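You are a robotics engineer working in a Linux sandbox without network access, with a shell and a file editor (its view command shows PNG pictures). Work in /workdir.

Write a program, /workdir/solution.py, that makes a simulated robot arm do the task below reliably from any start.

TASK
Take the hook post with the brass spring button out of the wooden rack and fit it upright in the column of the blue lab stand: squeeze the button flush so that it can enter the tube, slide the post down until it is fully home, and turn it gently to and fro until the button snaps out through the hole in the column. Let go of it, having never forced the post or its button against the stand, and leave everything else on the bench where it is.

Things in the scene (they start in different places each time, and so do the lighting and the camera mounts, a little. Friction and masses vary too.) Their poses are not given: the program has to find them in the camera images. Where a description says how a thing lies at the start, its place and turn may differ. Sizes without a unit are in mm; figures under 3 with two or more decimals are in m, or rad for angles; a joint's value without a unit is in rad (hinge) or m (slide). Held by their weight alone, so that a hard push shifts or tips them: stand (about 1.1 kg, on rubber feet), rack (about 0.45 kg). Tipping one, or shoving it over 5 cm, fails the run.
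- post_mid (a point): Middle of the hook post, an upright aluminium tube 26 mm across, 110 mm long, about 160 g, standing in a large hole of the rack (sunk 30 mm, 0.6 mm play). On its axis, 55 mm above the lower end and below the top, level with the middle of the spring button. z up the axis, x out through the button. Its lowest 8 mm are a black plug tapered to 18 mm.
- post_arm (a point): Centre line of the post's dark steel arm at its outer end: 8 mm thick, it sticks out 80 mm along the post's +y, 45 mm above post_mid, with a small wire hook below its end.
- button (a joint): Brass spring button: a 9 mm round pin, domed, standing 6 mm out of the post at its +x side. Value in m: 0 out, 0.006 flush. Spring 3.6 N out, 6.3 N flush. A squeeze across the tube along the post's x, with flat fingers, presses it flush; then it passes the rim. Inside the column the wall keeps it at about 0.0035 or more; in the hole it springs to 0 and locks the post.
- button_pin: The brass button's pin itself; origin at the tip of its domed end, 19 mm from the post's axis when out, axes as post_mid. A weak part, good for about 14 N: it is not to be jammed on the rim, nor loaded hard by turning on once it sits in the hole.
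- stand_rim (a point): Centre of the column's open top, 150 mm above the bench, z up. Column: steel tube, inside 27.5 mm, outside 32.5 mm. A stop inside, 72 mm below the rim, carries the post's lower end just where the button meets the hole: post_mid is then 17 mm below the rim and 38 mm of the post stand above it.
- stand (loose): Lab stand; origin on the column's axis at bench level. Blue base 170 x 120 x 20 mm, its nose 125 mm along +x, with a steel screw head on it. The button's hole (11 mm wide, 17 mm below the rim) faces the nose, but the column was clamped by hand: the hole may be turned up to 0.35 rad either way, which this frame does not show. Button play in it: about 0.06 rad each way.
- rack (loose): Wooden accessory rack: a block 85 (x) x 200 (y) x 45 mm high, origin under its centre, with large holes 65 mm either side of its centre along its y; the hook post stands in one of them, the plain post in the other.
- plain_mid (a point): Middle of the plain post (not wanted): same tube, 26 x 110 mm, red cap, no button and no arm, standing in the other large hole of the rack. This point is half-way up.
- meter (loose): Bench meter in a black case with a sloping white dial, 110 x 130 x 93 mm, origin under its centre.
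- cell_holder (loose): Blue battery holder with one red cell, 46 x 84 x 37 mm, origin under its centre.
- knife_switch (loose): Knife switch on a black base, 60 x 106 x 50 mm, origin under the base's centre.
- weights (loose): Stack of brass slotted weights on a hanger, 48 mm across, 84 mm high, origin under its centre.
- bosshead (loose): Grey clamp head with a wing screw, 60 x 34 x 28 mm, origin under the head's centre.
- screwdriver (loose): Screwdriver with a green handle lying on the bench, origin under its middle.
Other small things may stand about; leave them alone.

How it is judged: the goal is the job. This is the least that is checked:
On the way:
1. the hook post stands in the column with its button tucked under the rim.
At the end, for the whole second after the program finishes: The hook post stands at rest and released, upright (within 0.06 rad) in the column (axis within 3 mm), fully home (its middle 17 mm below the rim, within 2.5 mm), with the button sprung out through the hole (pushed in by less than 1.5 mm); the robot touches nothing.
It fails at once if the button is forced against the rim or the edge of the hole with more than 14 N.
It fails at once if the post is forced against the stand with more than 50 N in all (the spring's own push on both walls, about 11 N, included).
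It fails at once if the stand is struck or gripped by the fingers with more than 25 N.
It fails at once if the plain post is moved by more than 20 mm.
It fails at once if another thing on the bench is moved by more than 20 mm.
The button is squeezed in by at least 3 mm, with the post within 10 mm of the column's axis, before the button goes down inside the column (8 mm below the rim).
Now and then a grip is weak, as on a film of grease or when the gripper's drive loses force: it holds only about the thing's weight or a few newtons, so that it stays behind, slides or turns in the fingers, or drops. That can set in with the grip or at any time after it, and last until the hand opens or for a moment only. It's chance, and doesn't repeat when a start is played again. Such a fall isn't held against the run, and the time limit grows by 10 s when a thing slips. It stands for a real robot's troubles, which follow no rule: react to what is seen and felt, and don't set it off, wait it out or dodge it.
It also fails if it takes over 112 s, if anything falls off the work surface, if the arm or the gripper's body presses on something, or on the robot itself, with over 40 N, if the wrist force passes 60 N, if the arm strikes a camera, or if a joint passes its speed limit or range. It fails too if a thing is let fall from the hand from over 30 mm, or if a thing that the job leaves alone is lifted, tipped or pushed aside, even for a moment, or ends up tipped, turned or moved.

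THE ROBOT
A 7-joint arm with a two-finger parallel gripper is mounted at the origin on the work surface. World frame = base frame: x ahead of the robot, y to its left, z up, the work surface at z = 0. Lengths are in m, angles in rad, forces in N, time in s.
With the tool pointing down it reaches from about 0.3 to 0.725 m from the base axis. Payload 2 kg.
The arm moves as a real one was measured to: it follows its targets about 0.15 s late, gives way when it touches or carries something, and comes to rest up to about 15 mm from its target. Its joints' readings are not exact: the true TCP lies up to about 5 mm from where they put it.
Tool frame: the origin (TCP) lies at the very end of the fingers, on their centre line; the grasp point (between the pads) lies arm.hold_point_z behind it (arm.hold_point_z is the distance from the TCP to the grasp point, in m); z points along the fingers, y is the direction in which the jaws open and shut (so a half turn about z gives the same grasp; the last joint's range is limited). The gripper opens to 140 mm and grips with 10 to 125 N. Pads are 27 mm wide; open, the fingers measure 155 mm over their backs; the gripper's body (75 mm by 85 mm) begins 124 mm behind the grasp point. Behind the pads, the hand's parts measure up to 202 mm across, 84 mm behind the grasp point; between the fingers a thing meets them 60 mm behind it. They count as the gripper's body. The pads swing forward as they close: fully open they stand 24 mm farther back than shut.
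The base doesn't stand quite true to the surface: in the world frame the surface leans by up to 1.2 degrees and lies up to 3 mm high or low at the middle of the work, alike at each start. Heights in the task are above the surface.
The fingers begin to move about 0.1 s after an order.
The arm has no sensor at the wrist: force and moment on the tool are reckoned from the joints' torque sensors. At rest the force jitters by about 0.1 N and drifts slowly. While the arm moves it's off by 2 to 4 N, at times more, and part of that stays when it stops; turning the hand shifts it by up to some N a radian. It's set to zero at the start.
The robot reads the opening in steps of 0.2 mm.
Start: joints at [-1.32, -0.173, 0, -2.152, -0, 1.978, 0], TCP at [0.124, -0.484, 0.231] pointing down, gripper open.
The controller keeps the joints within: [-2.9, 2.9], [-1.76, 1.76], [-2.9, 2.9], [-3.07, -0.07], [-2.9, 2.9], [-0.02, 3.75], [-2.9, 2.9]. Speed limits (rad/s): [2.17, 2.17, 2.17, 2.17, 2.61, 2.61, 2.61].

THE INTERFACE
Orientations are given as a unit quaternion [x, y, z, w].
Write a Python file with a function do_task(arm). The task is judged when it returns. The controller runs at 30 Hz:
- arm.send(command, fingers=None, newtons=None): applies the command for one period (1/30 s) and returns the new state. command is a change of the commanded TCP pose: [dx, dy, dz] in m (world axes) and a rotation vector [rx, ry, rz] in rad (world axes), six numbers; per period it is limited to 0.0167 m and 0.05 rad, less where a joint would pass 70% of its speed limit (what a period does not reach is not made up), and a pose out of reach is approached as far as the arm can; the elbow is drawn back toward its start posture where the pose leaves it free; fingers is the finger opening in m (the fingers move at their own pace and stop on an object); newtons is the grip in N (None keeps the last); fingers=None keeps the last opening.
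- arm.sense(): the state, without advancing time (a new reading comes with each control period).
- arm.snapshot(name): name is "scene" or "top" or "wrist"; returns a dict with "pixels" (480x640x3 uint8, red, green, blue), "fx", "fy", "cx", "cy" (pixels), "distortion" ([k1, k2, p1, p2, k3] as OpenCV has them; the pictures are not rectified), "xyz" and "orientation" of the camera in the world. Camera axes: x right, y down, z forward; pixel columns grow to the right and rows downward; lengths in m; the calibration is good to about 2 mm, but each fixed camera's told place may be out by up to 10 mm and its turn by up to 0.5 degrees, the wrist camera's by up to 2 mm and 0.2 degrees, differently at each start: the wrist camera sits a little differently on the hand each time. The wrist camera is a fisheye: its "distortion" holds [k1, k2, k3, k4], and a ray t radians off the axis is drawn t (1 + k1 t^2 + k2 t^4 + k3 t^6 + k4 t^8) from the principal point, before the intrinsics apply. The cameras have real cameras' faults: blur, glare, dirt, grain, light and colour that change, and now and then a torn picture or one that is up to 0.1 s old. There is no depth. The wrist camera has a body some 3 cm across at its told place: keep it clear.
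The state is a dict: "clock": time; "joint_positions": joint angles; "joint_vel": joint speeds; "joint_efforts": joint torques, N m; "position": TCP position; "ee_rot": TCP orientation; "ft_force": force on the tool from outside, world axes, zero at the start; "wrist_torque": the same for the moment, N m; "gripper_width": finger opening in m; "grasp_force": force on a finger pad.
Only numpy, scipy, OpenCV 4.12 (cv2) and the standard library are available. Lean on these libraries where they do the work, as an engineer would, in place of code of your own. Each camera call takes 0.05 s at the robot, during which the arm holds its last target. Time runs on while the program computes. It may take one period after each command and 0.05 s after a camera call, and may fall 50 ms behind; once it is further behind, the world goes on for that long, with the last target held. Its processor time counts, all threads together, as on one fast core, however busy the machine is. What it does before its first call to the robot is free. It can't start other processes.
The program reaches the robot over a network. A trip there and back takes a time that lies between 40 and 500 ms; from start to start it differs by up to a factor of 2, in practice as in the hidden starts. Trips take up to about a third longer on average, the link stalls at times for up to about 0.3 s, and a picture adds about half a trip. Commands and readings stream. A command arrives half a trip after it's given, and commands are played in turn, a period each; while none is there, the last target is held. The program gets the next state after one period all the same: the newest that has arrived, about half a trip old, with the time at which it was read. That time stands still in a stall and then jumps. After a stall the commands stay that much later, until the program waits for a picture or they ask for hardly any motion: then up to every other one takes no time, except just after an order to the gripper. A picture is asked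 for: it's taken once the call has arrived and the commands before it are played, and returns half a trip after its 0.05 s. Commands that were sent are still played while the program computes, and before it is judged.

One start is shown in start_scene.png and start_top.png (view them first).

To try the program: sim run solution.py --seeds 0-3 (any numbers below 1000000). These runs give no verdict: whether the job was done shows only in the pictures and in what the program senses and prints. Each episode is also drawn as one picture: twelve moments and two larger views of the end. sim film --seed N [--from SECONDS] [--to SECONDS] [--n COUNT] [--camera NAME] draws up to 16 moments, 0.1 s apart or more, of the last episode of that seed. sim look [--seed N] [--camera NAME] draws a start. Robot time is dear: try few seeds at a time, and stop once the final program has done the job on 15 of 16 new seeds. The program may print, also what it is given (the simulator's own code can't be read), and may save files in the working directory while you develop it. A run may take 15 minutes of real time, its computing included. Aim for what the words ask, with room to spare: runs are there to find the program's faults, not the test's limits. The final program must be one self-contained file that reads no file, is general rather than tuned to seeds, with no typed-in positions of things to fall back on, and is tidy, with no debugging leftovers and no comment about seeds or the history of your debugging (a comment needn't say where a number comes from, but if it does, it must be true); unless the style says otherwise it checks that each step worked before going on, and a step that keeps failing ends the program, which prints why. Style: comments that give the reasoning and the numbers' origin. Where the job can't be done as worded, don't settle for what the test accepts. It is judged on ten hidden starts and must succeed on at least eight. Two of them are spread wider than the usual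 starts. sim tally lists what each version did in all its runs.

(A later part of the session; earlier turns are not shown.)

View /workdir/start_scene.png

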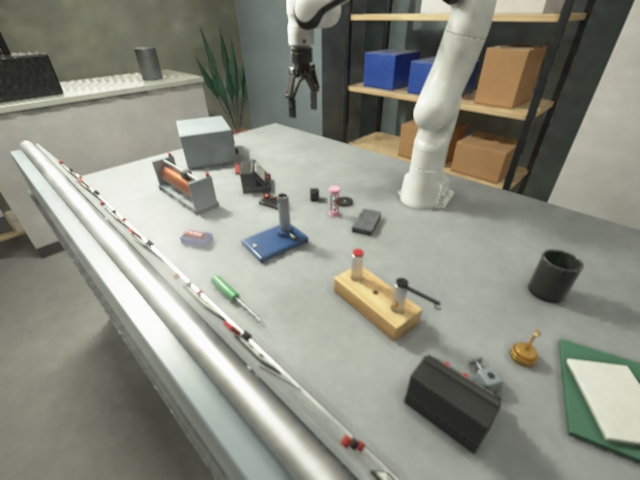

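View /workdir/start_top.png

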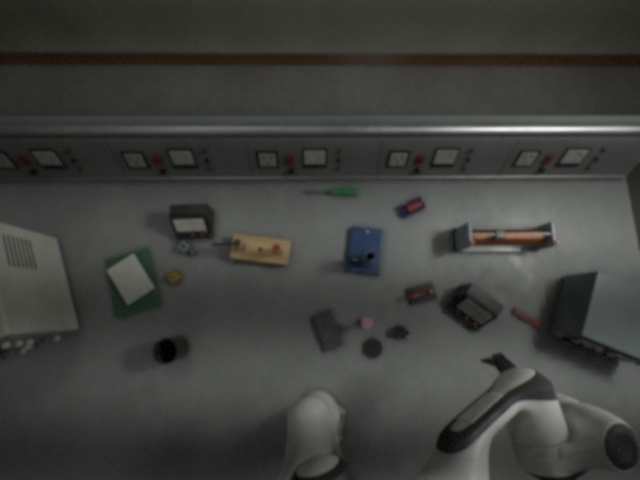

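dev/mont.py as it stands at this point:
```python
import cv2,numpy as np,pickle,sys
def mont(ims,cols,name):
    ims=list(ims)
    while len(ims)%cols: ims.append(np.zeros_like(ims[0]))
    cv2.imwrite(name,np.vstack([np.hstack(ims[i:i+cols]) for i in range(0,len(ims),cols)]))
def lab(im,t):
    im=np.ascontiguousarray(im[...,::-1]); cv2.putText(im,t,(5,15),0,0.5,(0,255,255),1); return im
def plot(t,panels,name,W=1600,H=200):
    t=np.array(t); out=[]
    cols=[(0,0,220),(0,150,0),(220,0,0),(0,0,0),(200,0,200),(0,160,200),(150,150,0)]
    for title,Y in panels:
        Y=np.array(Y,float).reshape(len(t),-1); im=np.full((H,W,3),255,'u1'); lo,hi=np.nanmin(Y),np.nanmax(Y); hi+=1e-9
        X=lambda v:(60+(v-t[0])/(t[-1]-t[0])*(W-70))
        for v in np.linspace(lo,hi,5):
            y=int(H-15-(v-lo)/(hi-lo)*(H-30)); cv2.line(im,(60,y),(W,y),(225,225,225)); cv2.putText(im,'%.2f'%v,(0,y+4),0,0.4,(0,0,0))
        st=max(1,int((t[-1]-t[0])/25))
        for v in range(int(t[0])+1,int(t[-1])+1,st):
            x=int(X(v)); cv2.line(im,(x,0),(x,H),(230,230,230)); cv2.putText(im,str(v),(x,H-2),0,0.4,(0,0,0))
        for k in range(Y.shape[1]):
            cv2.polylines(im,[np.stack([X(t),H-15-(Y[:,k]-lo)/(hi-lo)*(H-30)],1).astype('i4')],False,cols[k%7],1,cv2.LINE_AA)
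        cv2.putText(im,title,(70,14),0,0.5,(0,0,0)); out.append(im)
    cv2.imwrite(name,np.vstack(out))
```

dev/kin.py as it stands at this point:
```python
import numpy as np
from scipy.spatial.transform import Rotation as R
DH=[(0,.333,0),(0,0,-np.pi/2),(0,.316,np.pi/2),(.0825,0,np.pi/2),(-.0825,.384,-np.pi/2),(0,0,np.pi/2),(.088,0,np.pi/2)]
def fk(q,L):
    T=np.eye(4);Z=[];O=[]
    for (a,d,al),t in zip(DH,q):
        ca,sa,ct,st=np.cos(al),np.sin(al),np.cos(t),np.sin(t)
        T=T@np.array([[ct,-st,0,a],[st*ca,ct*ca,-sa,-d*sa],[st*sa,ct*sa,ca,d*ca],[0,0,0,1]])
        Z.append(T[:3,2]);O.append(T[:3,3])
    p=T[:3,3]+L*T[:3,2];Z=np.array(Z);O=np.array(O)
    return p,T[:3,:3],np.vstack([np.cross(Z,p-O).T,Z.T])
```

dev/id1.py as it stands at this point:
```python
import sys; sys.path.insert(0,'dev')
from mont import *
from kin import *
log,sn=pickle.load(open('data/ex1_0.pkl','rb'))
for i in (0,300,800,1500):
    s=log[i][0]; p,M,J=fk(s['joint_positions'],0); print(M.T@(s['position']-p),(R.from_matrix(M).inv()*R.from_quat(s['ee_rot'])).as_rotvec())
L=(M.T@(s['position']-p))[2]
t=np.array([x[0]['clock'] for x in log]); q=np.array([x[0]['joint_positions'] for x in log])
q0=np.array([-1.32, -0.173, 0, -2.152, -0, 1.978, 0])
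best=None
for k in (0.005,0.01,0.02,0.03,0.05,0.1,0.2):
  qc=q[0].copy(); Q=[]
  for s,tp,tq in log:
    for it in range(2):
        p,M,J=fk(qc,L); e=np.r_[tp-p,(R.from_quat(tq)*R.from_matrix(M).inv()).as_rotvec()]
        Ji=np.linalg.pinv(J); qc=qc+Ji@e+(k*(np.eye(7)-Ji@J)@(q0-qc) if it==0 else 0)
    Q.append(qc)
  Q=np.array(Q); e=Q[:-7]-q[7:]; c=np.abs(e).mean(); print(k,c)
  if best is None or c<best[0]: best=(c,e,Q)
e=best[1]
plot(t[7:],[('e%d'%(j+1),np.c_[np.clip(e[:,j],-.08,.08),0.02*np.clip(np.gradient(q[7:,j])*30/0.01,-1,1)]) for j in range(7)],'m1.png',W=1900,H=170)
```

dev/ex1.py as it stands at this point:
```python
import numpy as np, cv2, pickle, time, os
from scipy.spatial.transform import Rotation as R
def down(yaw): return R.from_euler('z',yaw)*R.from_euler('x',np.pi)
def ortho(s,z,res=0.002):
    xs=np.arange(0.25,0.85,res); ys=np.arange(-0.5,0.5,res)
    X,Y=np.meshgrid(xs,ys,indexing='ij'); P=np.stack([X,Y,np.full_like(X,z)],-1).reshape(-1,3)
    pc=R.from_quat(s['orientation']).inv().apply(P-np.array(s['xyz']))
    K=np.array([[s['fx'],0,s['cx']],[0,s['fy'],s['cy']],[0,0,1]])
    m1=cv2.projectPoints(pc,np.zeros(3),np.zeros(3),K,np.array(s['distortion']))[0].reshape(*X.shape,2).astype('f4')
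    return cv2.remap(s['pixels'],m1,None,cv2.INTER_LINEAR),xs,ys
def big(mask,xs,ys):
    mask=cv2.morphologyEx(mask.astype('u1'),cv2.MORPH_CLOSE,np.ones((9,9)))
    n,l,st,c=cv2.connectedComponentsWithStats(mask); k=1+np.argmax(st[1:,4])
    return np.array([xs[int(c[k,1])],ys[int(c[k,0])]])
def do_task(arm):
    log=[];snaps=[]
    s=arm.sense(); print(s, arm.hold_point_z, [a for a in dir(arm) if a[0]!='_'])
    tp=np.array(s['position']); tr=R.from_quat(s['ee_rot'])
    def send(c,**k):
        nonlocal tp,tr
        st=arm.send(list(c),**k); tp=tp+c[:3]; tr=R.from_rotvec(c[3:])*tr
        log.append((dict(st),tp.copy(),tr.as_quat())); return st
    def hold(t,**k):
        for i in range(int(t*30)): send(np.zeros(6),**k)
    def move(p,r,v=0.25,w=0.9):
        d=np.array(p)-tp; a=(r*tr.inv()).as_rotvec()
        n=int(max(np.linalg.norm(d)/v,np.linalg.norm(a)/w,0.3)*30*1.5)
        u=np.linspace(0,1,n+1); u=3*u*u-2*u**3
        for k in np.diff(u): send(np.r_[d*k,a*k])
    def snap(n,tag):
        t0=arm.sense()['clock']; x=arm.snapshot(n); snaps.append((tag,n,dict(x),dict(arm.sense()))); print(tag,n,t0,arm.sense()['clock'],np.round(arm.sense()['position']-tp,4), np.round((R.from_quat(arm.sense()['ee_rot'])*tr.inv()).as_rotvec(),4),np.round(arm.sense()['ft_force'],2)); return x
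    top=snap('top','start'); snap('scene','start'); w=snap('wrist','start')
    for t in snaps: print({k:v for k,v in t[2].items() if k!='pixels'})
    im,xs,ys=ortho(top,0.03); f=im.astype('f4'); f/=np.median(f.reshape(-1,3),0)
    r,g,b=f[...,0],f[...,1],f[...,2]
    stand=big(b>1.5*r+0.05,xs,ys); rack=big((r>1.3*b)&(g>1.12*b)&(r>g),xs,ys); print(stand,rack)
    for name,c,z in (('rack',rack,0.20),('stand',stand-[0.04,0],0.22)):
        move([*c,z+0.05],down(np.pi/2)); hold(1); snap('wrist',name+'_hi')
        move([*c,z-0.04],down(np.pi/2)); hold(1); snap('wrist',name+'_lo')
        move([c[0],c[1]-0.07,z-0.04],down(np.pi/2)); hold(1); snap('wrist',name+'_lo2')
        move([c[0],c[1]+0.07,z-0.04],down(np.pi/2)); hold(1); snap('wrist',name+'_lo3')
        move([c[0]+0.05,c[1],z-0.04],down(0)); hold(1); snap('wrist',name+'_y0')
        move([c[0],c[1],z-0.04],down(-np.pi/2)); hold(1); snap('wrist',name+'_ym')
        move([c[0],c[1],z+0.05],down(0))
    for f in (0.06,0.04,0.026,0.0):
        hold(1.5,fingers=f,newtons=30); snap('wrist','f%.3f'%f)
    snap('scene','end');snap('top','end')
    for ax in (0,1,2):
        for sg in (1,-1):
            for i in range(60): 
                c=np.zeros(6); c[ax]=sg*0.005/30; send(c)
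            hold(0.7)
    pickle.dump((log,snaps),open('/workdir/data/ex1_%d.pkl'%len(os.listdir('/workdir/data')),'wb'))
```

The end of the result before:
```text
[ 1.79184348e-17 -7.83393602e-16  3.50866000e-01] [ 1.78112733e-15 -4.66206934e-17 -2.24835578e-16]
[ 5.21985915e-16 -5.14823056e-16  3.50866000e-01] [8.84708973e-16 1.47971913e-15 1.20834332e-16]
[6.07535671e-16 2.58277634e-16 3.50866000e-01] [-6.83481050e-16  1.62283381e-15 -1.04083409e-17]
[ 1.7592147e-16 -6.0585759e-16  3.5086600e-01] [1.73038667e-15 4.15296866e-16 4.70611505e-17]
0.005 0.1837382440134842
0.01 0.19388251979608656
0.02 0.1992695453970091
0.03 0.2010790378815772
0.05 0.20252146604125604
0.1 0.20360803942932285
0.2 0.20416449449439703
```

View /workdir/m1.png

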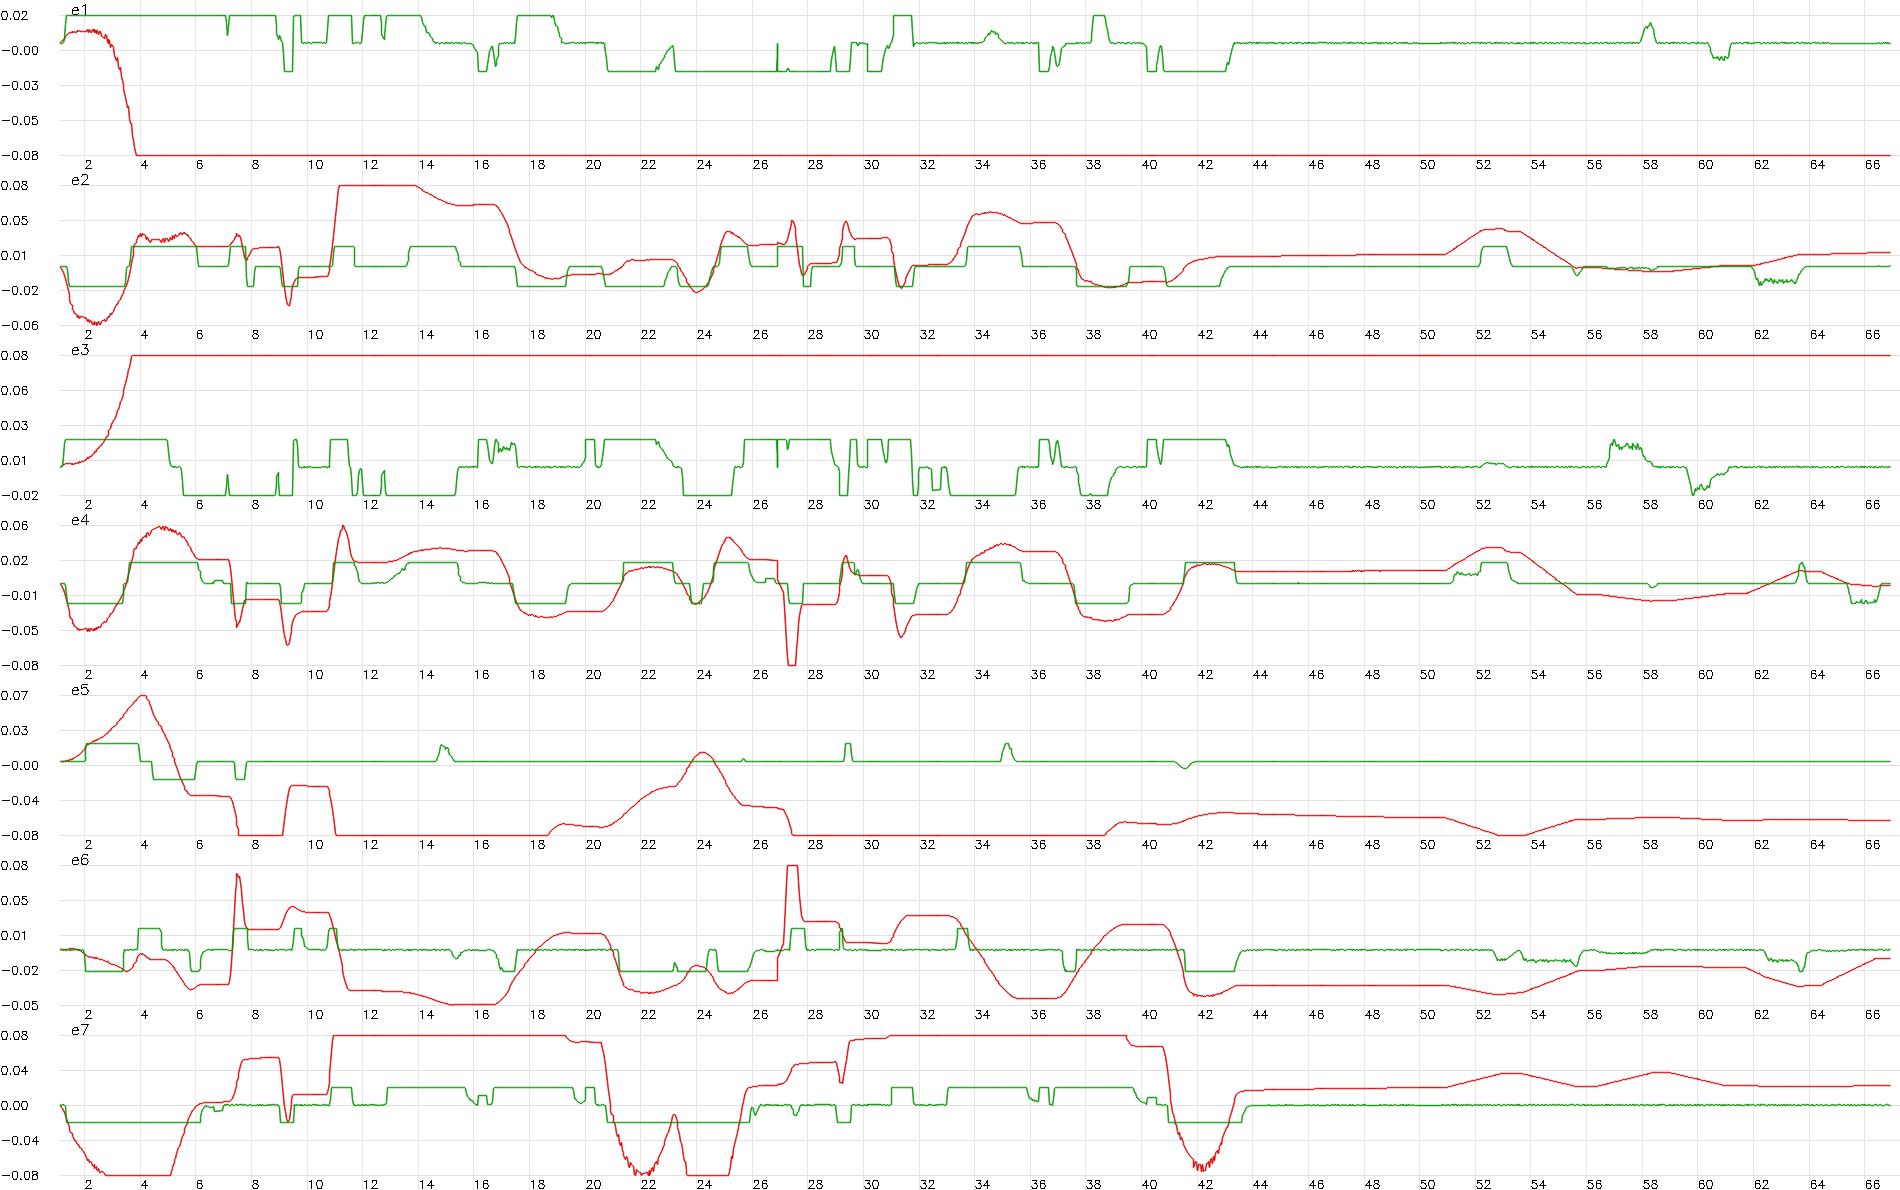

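```bash
cd /workdir; cat > dev/id1.py <<'EOF'
import sys; sys.path.insert(0,'dev')
from mont import *
from kin import *
log,sn=pickle.load(open('data/ex1_0.pkl','rb'))
L=0.350866
t=np.array([x[0]['clock'] for x in log]); q=np.array([x[0]['joint_positions'] for x in log])
q0=np.array([-1.32, -0.173, 0, -2.152, -0, 1.978, 0])
best=None
for W in ([0,0,1,0,0,0,0],[0,0,1,0,1,0,0],[0,1,1,1,1,1,0]):
 for k in (0.01,0.02,0.03,0.05,0.1,0.2):
  qc=q[0].copy(); Q=[]
  for s,tp,tq in log:
    for it in range(2):
        p,M,J=fk(qc,L); e=np.r_[tp-p,(R.from_quat(tq)*R.from_matrix(M).inv()).as_rotvec()]
        Ji=np.linalg.pinv(J); qc=qc+Ji@e+(k*(np.eye(7)-Ji@J)@((q0-qc)*W) if it==0 else 0)
    Q.append(qc)
  Q=np.array(Q); e=Q[:-7]-q[7:]; c=np.abs(e).mean(); print(W,k,c)
  if best is None or c<best[0]: best=(c,e,Q)
e=best[1];Q=best[2]
plot(t[7:],[('q1,3',np.c_[np.clip(q[7:,0],-.5,1),q[7:,2],np.clip(Q[:-7,0],-.5,1),Q[:-7,2]])]+[('e%d'%(j+1),np.c_[np.clip(e[:,j],-.08,.08),0.02*np.clip(np.gradient(q[7:,j])*30/0.01,-1,1)]) for j in range(7)],'m1.png',W=1900,H=170)
EOF
python3 dev/id1.py
```

View /workdir/m1.png

```text
[0, 0, 1, 0, 0, 0, 0] 0.01 0.03433516462927705
[0, 0, 1, 0, 0, 0, 0] 0.02 0.020319660679498315
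[0, 0, 1, 0, 0, 0, 0] 0.03 0.020261490274614782
[0, 0, 1, 0, 0, 0, 0] 0.05 0.02470587121170688
[0, 0, 1, 0, 0, 0, 0] 0.1 0.029001654022207092
[0, 0, 1, 0, 0, 0, 0] 0.2 0.03139369335909058
[0, 0, 1, 0, 1, 0, 0] 0.01 0.03298130849058379
[0, 0, 1, 0, 1, 0, 0] 0.02 0.01950444314291844
[0, 0, 1, 0, 1, 0, 0] 0.03 0.020607082097829466
[0, 0, 1, 0, 1, 0, 0] 0.05 0.02540829149944586
[0, 0, 1, 0, 1, 0, 0] 0.1 0.029498196186294755
[0, 0, 1, 0, 1, 0, 0] 0.2 0.03174940792952838
[0, 1, 1, 1, 1, 1, 0] 0.01 0.03166568623950908
[0, 1, 1, 1, 1, 1, 0] 0.02 0.019032264032914303
[0, 1, 1, 1, 1, 1, 0] 0.03 0.021152197044637513
[0, 1, 1, 1, 1, 1, 0] 0.05 0.025924497636378382
[0, 1, 1, 1, 1, 1, 0] 0.1 0.02984003796984134
[0, 1, 1, 1, 1, 1, 0] 0.2 0.03195267076029427
```

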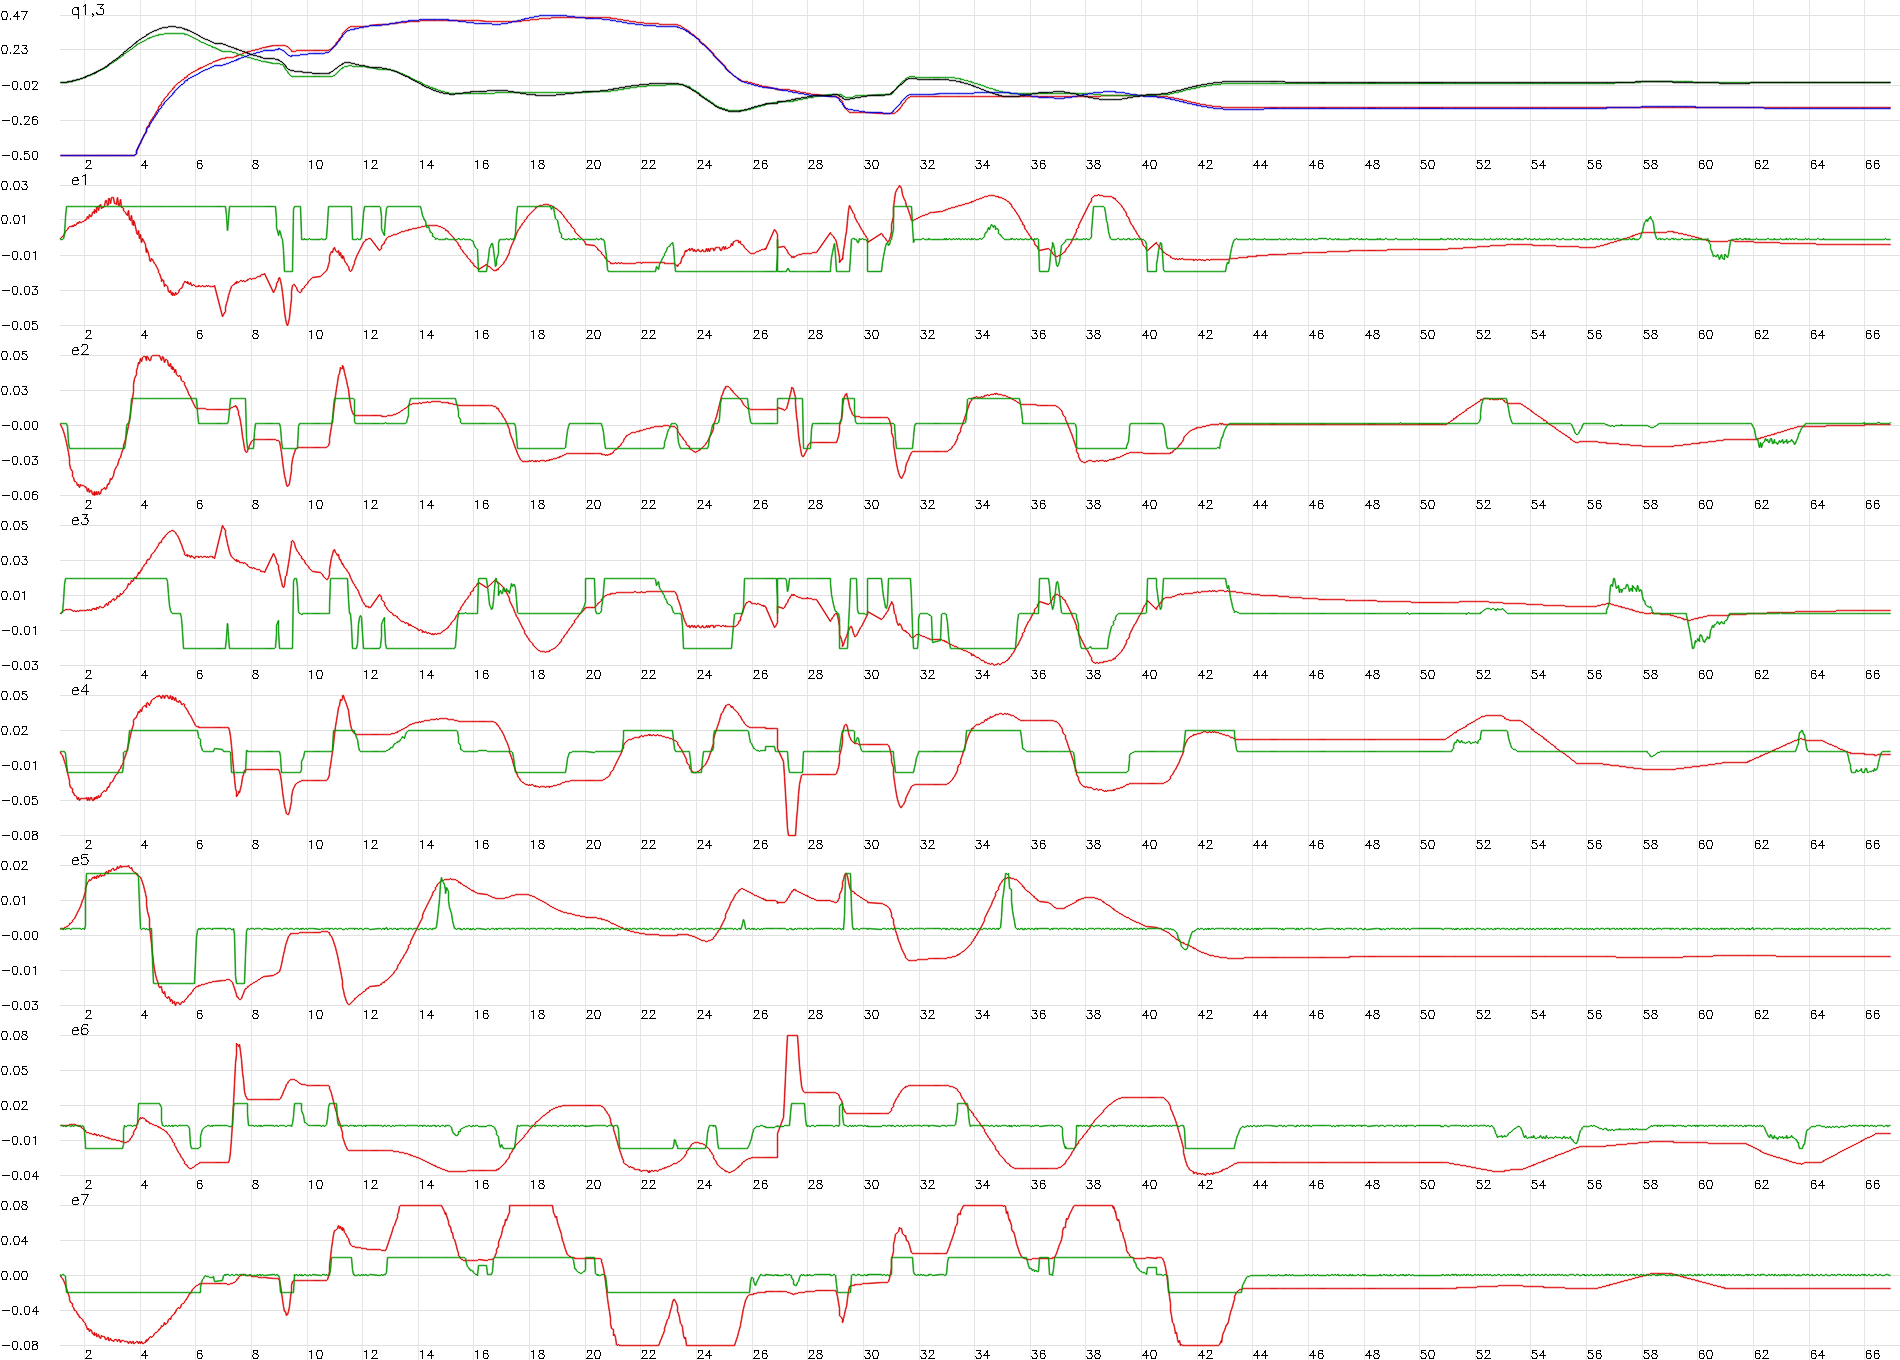

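```bash
cd /workdir; cat > dev/id2.py <<'EOF'
import sys; sys.path.insert(0,'dev')
from mont import *
from kin import *
from scipy.signal import savgol_filter as sg
np.set_printoptions(precision=4,suppress=True,linewidth=150)
log,sn=pickle.load(open('data/ex1_0.pkl','rb'))
L=0.350866
t=np.array([x[0]['clock'] for x in log]); q=np.array([x[0]['joint_positions'] for x in log]); qd=np.array([x[0]['joint_vel'] for x in log])
print(np.unique(np.round(np.diff(t),3),return_counts=True))
q0=np.array([-1.32, -0.173, 0, -2.152, -0, 1.978, 0])
qc=q[0].copy(); Q=[];k=0.025;W=np.array([0,0,1,0,0,0,0])
for s,tp,tq in log:
    for it in range(2):
        p,M,J=fk(qc,L); e=np.r_[tp-p,(R.from_quat(tq)*R.from_matrix(M).inv()).as_rotvec()]
        Ji=np.linalg.pinv(J); qc=qc+Ji@e+(k*(np.eye(7)-Ji@J)@((q0-qc)*W) if it==0 else 0)
    Q.append(qc)
Q=np.array(Q); Js=np.array([fk(x,L)[2] for x in q])
TP=np.array([x[1] for x in log]); TR=R.from_quat([x[2] for x in log]); P=np.array([x[0]['position'] for x in log]); RR=R.from_quat([x[0]['ee_rot'] for x in log])
qdd=sg(qd,7,2,deriv=1,delta=1/30,axis=0)
for d in (4,6,7):
  n=len(q); i=np.arange(d,n)
  e=Q[i-d]-q[i]; ex=np.c_[TP[i-d]-P[i],(TR[i-d]*RR[i].inv()).as_rotvec()]; J=Js[i]; v=np.einsum('nij,nj->ni',J,qd[i])
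  okt=np.abs(t[i]-t[i-d]-d/30)<0.02
  for j in range(7):
    m=(np.abs(qd[i,j])>0.004)&okt&(np.abs(qdd[i]).max(1)<0.3)
    A=np.c_[e[:,j],(J[:,:3,j]*ex[:,:3]).sum(1),(J[:,3:,j]*ex[:,3:]).sum(1),qd[i,j],(J[:,:3,j]*v[:,:3]).sum(1),(J[:,3:,j]*v[:,3:]).sum(1),qdd[i,j],np.ones(len(i))][m]
    y=np.sign(qd[i,j])[m]; c=np.linalg.lstsq(A,y,rcond=None)[0]; print(d,j+1,m.sum(),c,np.std(A@c-y).round(2))
EOF
python3 dev/id2.py
```

```text
(array([0.   , 0.008, 0.017, 0.025, 0.033, 0.042, 0.067, 0.133, 0.217, 0.3  , 0.308, 0.317, 0.5  , 0.517, 0.825]), array([  9,   2,   1, 436, 922, 435,   1,   1,   1,   6,   5,   2,   1,   1,   1]))
4 1 246 [ 14.2766 -86.0026  -3.3614   5.9473   2.8102   0.1226  -0.2383   0.0774] 0.5
4 2 245 [ 76.3466 313.6413 -22.8975 -14.6028 -33.6235  13.2501  -1.8692   0.4791] 0.14
4 3 295 [  9.565  142.4848  14.6722  10.1597 -25.2917  -2.8345  -0.4865  -0.0087] 0.48
4 4 257 [ -7.7506 564.0554 -63.9388 -10.1634 -30.1505  18.5433  -2.0603  -0.0225] 0.22
4 5 32 [ 18.8029  98.0034  18.0195   1.029  -22.0913  -4.0305   0.4248   0.3953] 0.02
4 6 179 [ 25.0647 203.0015  -6.5439  -3.6376 -22.8893   9.3865  -1.1382   0.0703] 0.12
4 7 206 [ 5.1053  0.     38.8126 -1.1508 -0.     -7.4328 -0.6105 -0.0837] 0.14
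6 1 244 [ 11.6008 -95.506   -2.5008   7.2099  -2.7622  -0.3005   0.0851   0.0543] 0.51
6 2 245 [ 73.0919 377.2681 -22.262   -9.0379 -19.7813   6.7489  -0.9566   0.5114] 0.12
6 3 294 [  9.6703 147.927   14.3608  11.1007 -16.4635  -1.8281   0.171    0.0101] 0.48
6 4 257 [-14.9635 638.9568 -75.9425  -9.3014  -4.8682  14.6079  -1.4449  -0.053 ] 0.2
6 5 32 [  5.181  177.6173  37.697    1.8569 -16.3102  -4.8588   0.3768   0.3584] 0.01
6 6 179 [ 14.1655 174.2781  10.751   -0.711   -2.9036   4.4155  -0.7545   0.0171] 0.13
6 7 206 [10.0159 -0.     36.0904 -1.0997  0.     -4.9172 -0.0846 -0.0795] 0.15
7 1 244 [ 10.7577 -99.7997  -1.9981   7.6497  -5.8439  -0.4683   0.1719   0.047 ] 0.51
7 2 245 [ 71.8424 380.2099 -22.9222  -6.4986  -7.7455   3.7573  -0.6316   0.5197] 0.12
7 3 294 [  9.9556 148.596   13.5163  11.4944 -11.6975  -1.2574   0.3769   0.0169] 0.48
7 4 257 [-17.4001 662.5953 -79.9498  -9.2748  12.6077  11.878   -1.1799  -0.0638] 0.2
7 5 32 [ -3.5239 236.5166  50.7587   1.0337  -8.4069  -4.3331   0.3      0.3235] 0.01
7 6 179 [  8.9118 159.9862  19.1967   0.2261   5.6442   2.6554  -0.6752  -0.0062] 0.13
7 7 206 [11.2538 -0.     35.0224 -0.7838 -0.     -3.719   0.108  -0.0766] 0.16
```

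```bash
cd /workdir; python3 -c "
import sys; sys.path.insert(0,'dev')
from mont import *
log,sn=pickle.load(open('data/ex1_0.pkl','rb'))
d={s[0]:s for s in sn if s[1]=='wrist'}
def crop(n,x,y,r=75): return lab(cv2.resize(d[n][2]['pixels'][max(y-r,0):max(y-r,0)+2*r,x-r:x+r],(600,600),interpolation=cv2.INTER_CUBIC),n)
mont([crop('rack_lo',340,255),crop('rack_lo2',340,310),crop('rack_ym',330,310),crop('stand_lo',320,270),crop('stand_lo2',320,320),crop('rack_y0',110,270)],3,'m1.png')
"
```

View /workdir/m1.png

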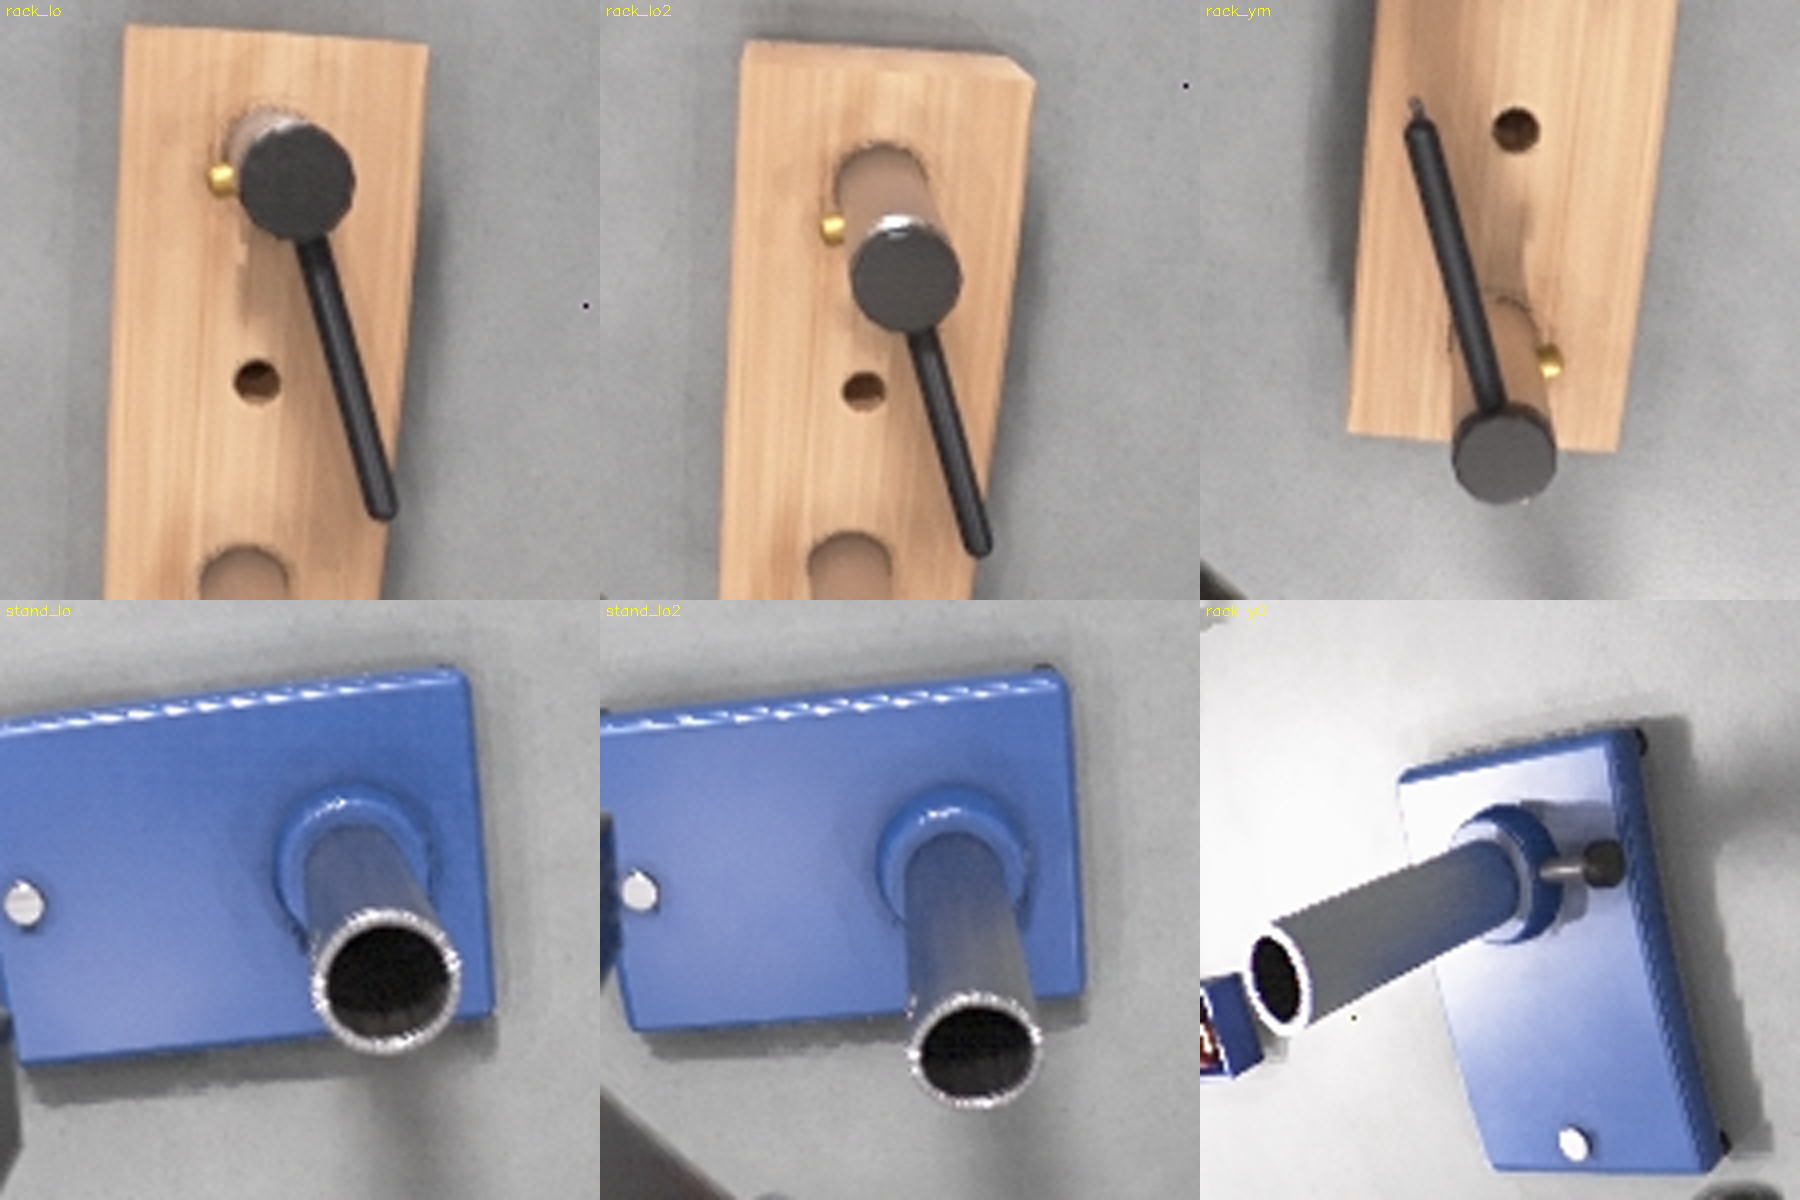

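```bash
cd /workdir; python3 - <<'EOF'
s=open('dev/ex1.py').read()
a=s.index("    for name,c,z in"); b=s.index("    pickle.dump")
s=s[:a]+'''    D=down(np.pi/2); off=np.array([-0.0185,0.076])
    col=stand-[0.04,0]
    move([*(rack+off),0.22],D,w=1.2,v=.4); hold(.7); snap('wrist','rack')
    for dx in (0,-0.12,-0.17,-0.22,0.09):
        move([*(col+off+[dx,0]),0.18],D); hold(.7); snap('wrist','col%.2f'%dx)
    mid=(stand+rack)/2
    move([*mid,0.24],D); hold(.5)
    rng=np.random.default_rng(0); T=40; tt=np.arange(T*30+1)/30
    X=np.stack([sum(np.sin(2*np.pi*f*tt+rng.uniform(0,6.3))*a for f,a in zip(rng.uniform([.03,.07,.15],[.06,.13,.25]),(1,.6,.25)))*A for A in (.018,.018,.018,.06,.06,.06)],1)*np.clip(np.minimum(tt,T-tt)/2,0,1)[:,None]
    for d in np.diff(X,axis=0): send(d)
    move([*mid,0.24],D); hold(.5,fingers=0,newtons=20)
    move([*mid,0.03],D); hold(1)
    f0=arm.sense()['ft_force'][2]
    for i in range(300):
        st=send(np.array([0,0,-.008/30,0,0,0]))
        if st['ft_force'][2]-f0>18: break
    hold(1)
    for i in range(150): send(np.array([0,0,.008/30,0,0,0]))
'''+s[b:].replace('ex1_','ex2_')
open('dev/ex2.py','w').write(s.replace("    for t in snaps: print({k:v for k,v in t[2].items() if k!='pixels'})\n","").replace("print(s, arm.hold_point_z, [a for a in dir(arm) if a[0]!='_'])","pass").replace("len(os.listdir('/workdir/data'))","int(s['joint_efforts'][0]*1e4%1000)"))
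EOF
sim run dev/ex2.py --seeds 2-3; ls data
```

```text
seed 2: ran (75.04 s, 0.11 s of it while the program computed)
  peaks (forces smoothed over 0.04 s; joint_speed as a share of its limit): {'wrist_N': 20.11, 'joint_speed': 0.46}
  printed:
    start top 0.0 0.1917 [-0. -0. -0.] [ 0. -0. -0.] [ 0.04 -0.09 -0.  ]
    start scene 0.1917 0.4417 [-0.  0. -0.] [ 0.  0. -0.] [ 0.03 -0.1  -0.02]
    start wrist 0.4417 0.7167 [-0.  0. -0.] [ 0.  0. -0.] [ 0.04 -0.   -0.03]
    [0.658 0.21 ] [ 0.612 -0.158]
    rack wrist 5.125 5.3917 [ 0.0026  0.0018 -0.0022] [ 0.0087 -0.017  -0.0189] [-0.97  1.93  1.82]
    col0.00 wrist 8.2917 8.55 [ 0.0014  0.0005 -0.002 ] [ 0.0096 -0.0102  0.0154] [-2.9   0.84 -0.54]
    col-0.12 wrist 9.9583 10.225 [-0.0018 -0.0045  0.0004] [-0.0173  0.0162  0.0201] [-3.57  0.44  0.54]
    col-0.17 wrist 11.3583 11.6167 [-0.0015 -0.0046  0.0006] [-0.019   0.016   0.0214] [-2.47 -0.27  0.1 ]
    col-0.22 wrist 12.7417 13.0083 [-0.0016 -0.0048  0.0009] [-0.0189  0.0155  0.0216] [-2.21  0.17 -0.04]
    col0.09 wrist 15.5417 15.8083 [ 0.0021  0.0008 -0.0011] [ 0.0044 -0.0146 -0.0168] [-3.64  2.34  0.37]
seed 3: ran (75.27 s, 0.06 s of it while the program computed)
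  peaks (forces smoothed over 0.04 s; joint_speed as a share of its limit): {'wrist_N': 21.26, 'joint_speed': 0.41}
  printed:
    start top 0.0 0.2333 [-0. -0.  0.] [-0.  0.  0.] [-0.11  0.02  0.01]
    start scene 0.2333 0.5583 [-0. -0. -0.] [-0.  0. -0.] [-0.07 -0.02  0.14]
    start wrist 0.5583 0.8833 [-0.  0. -0.] [0. 0. 0.] [-0.11 -0.01  0.07]
    [ 0.644 -0.198] [0.582 0.226]
    rack wrist 5.2417 5.575 [ 0.0047  0.0011 -0.0032] [ 0.0053 -0.0184 -0.0147] [-2.62 -1.14 -1.78]
    col0.00 wrist 8.8083 9.1333 [-0.0084 -0.0014 -0.0006] [-0.0089  0.0191 -0.0123] [-2.46 -2.76 -2.51]
    col-0.12 wrist 10.5333 10.8667 [-0.0049  0.0044  0.0014] [ 0.0184  0.0232 -0.0187] [-2.85 -2.7  -1.77]
    col-0.17 wrist 12.0 12.3333 [-0.0042  0.0051  0.0013] [ 0.0218  0.0224 -0.0184] [-2.8  -2.38 -2.83]
    col-0.22 wrist 13.4667 13.8 [0.0004 0.0043 0.0007] [ 0.0186  0.0064 -0.0176] [-2.63 -2.09 -2.66]
    col0.09 wrist 16.3333 16.6667 [ 0.0018 -0.001  -0.0019] [ 0.0042 -0.015   0.0204] [-1.49 -3.51 -0.51]
seed 2 drawn, picture: /workdir/pics/film_3_2.png
seed 3 drawn, picture: /workdir/pics/film_3_3.png
2 run
ex1_0.pkl
ex2_320.pkl
ex2_688.pkl
```

```bash
cd /workdir; cat > dev/vis.py <<'EOF'
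import numpy as np, cv2
from scipy.spatial.transform import Rotation as R
def proj(s,P):
    P=np.asarray(P,float); pc=R.from_quat(s['orientation']).inv().apply(P.reshape(-1,3)-s['xyz'])
    K=np.array([[s['fx'],0,s['cx']],[0,s['fy'],s['cy']],[0,0,1]])
    return cv2.fisheye.projectPoints(pc[None],np.zeros(3),np.zeros(3),K,np.array(s['distortion']))[0].reshape(*P.shape[:-1],2)
EOF
python3 -c "
import sys,glob; sys.path.insert(0,'dev')
from mont import *
from vis import *
ims=[]
for f in sorted(glob.glob('data/ex2*')):
  log,sn=pickle.load(open(f,'rb'))
  d={s[0]:s for s in sn if s[1]=='wrist'}
  c=d['col0.00'][2]['xyz'].copy(); c[2]=.14
  for n in list(d)[2:]:
    x,y=proj(d[n][2],c).astype(int); r=45
    ims.append(lab(cv2.resize(d[n][2]['pixels'][y-r:y+r,x-r:x+r],(380,380),interpolation=cv2.INTER_CUBIC),n))
  l=[x for x in log if x[0]['clock']>62]
  t=[x[0]['clock'] for x in l]; p=np.array([x[0]['position'] for x in l]); tp=np.array([x[1] for x in l])
  er=(R.from_quat([x[0]['ee_rot'] for x in l])*R.from_quat([x[2] for x in l]).inv()).as_rotvec()
  plot(t,[('pos',np.clip(np.c_[p[:,2],tp[:,2]]*1e3,-50,40)),('err',np.clip((p-tp)*1e3,-25,25)),('rot',np.clip(er,-.06,.06)),('F',[x[0]['ft_force'] for x in l]),('M',[x[0]['wrist_torque'] for x in l])],'m2.png')
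mont(ims,5,'m1.png')
"
```

View /workdir/m1.png

View /workdir/m2.png

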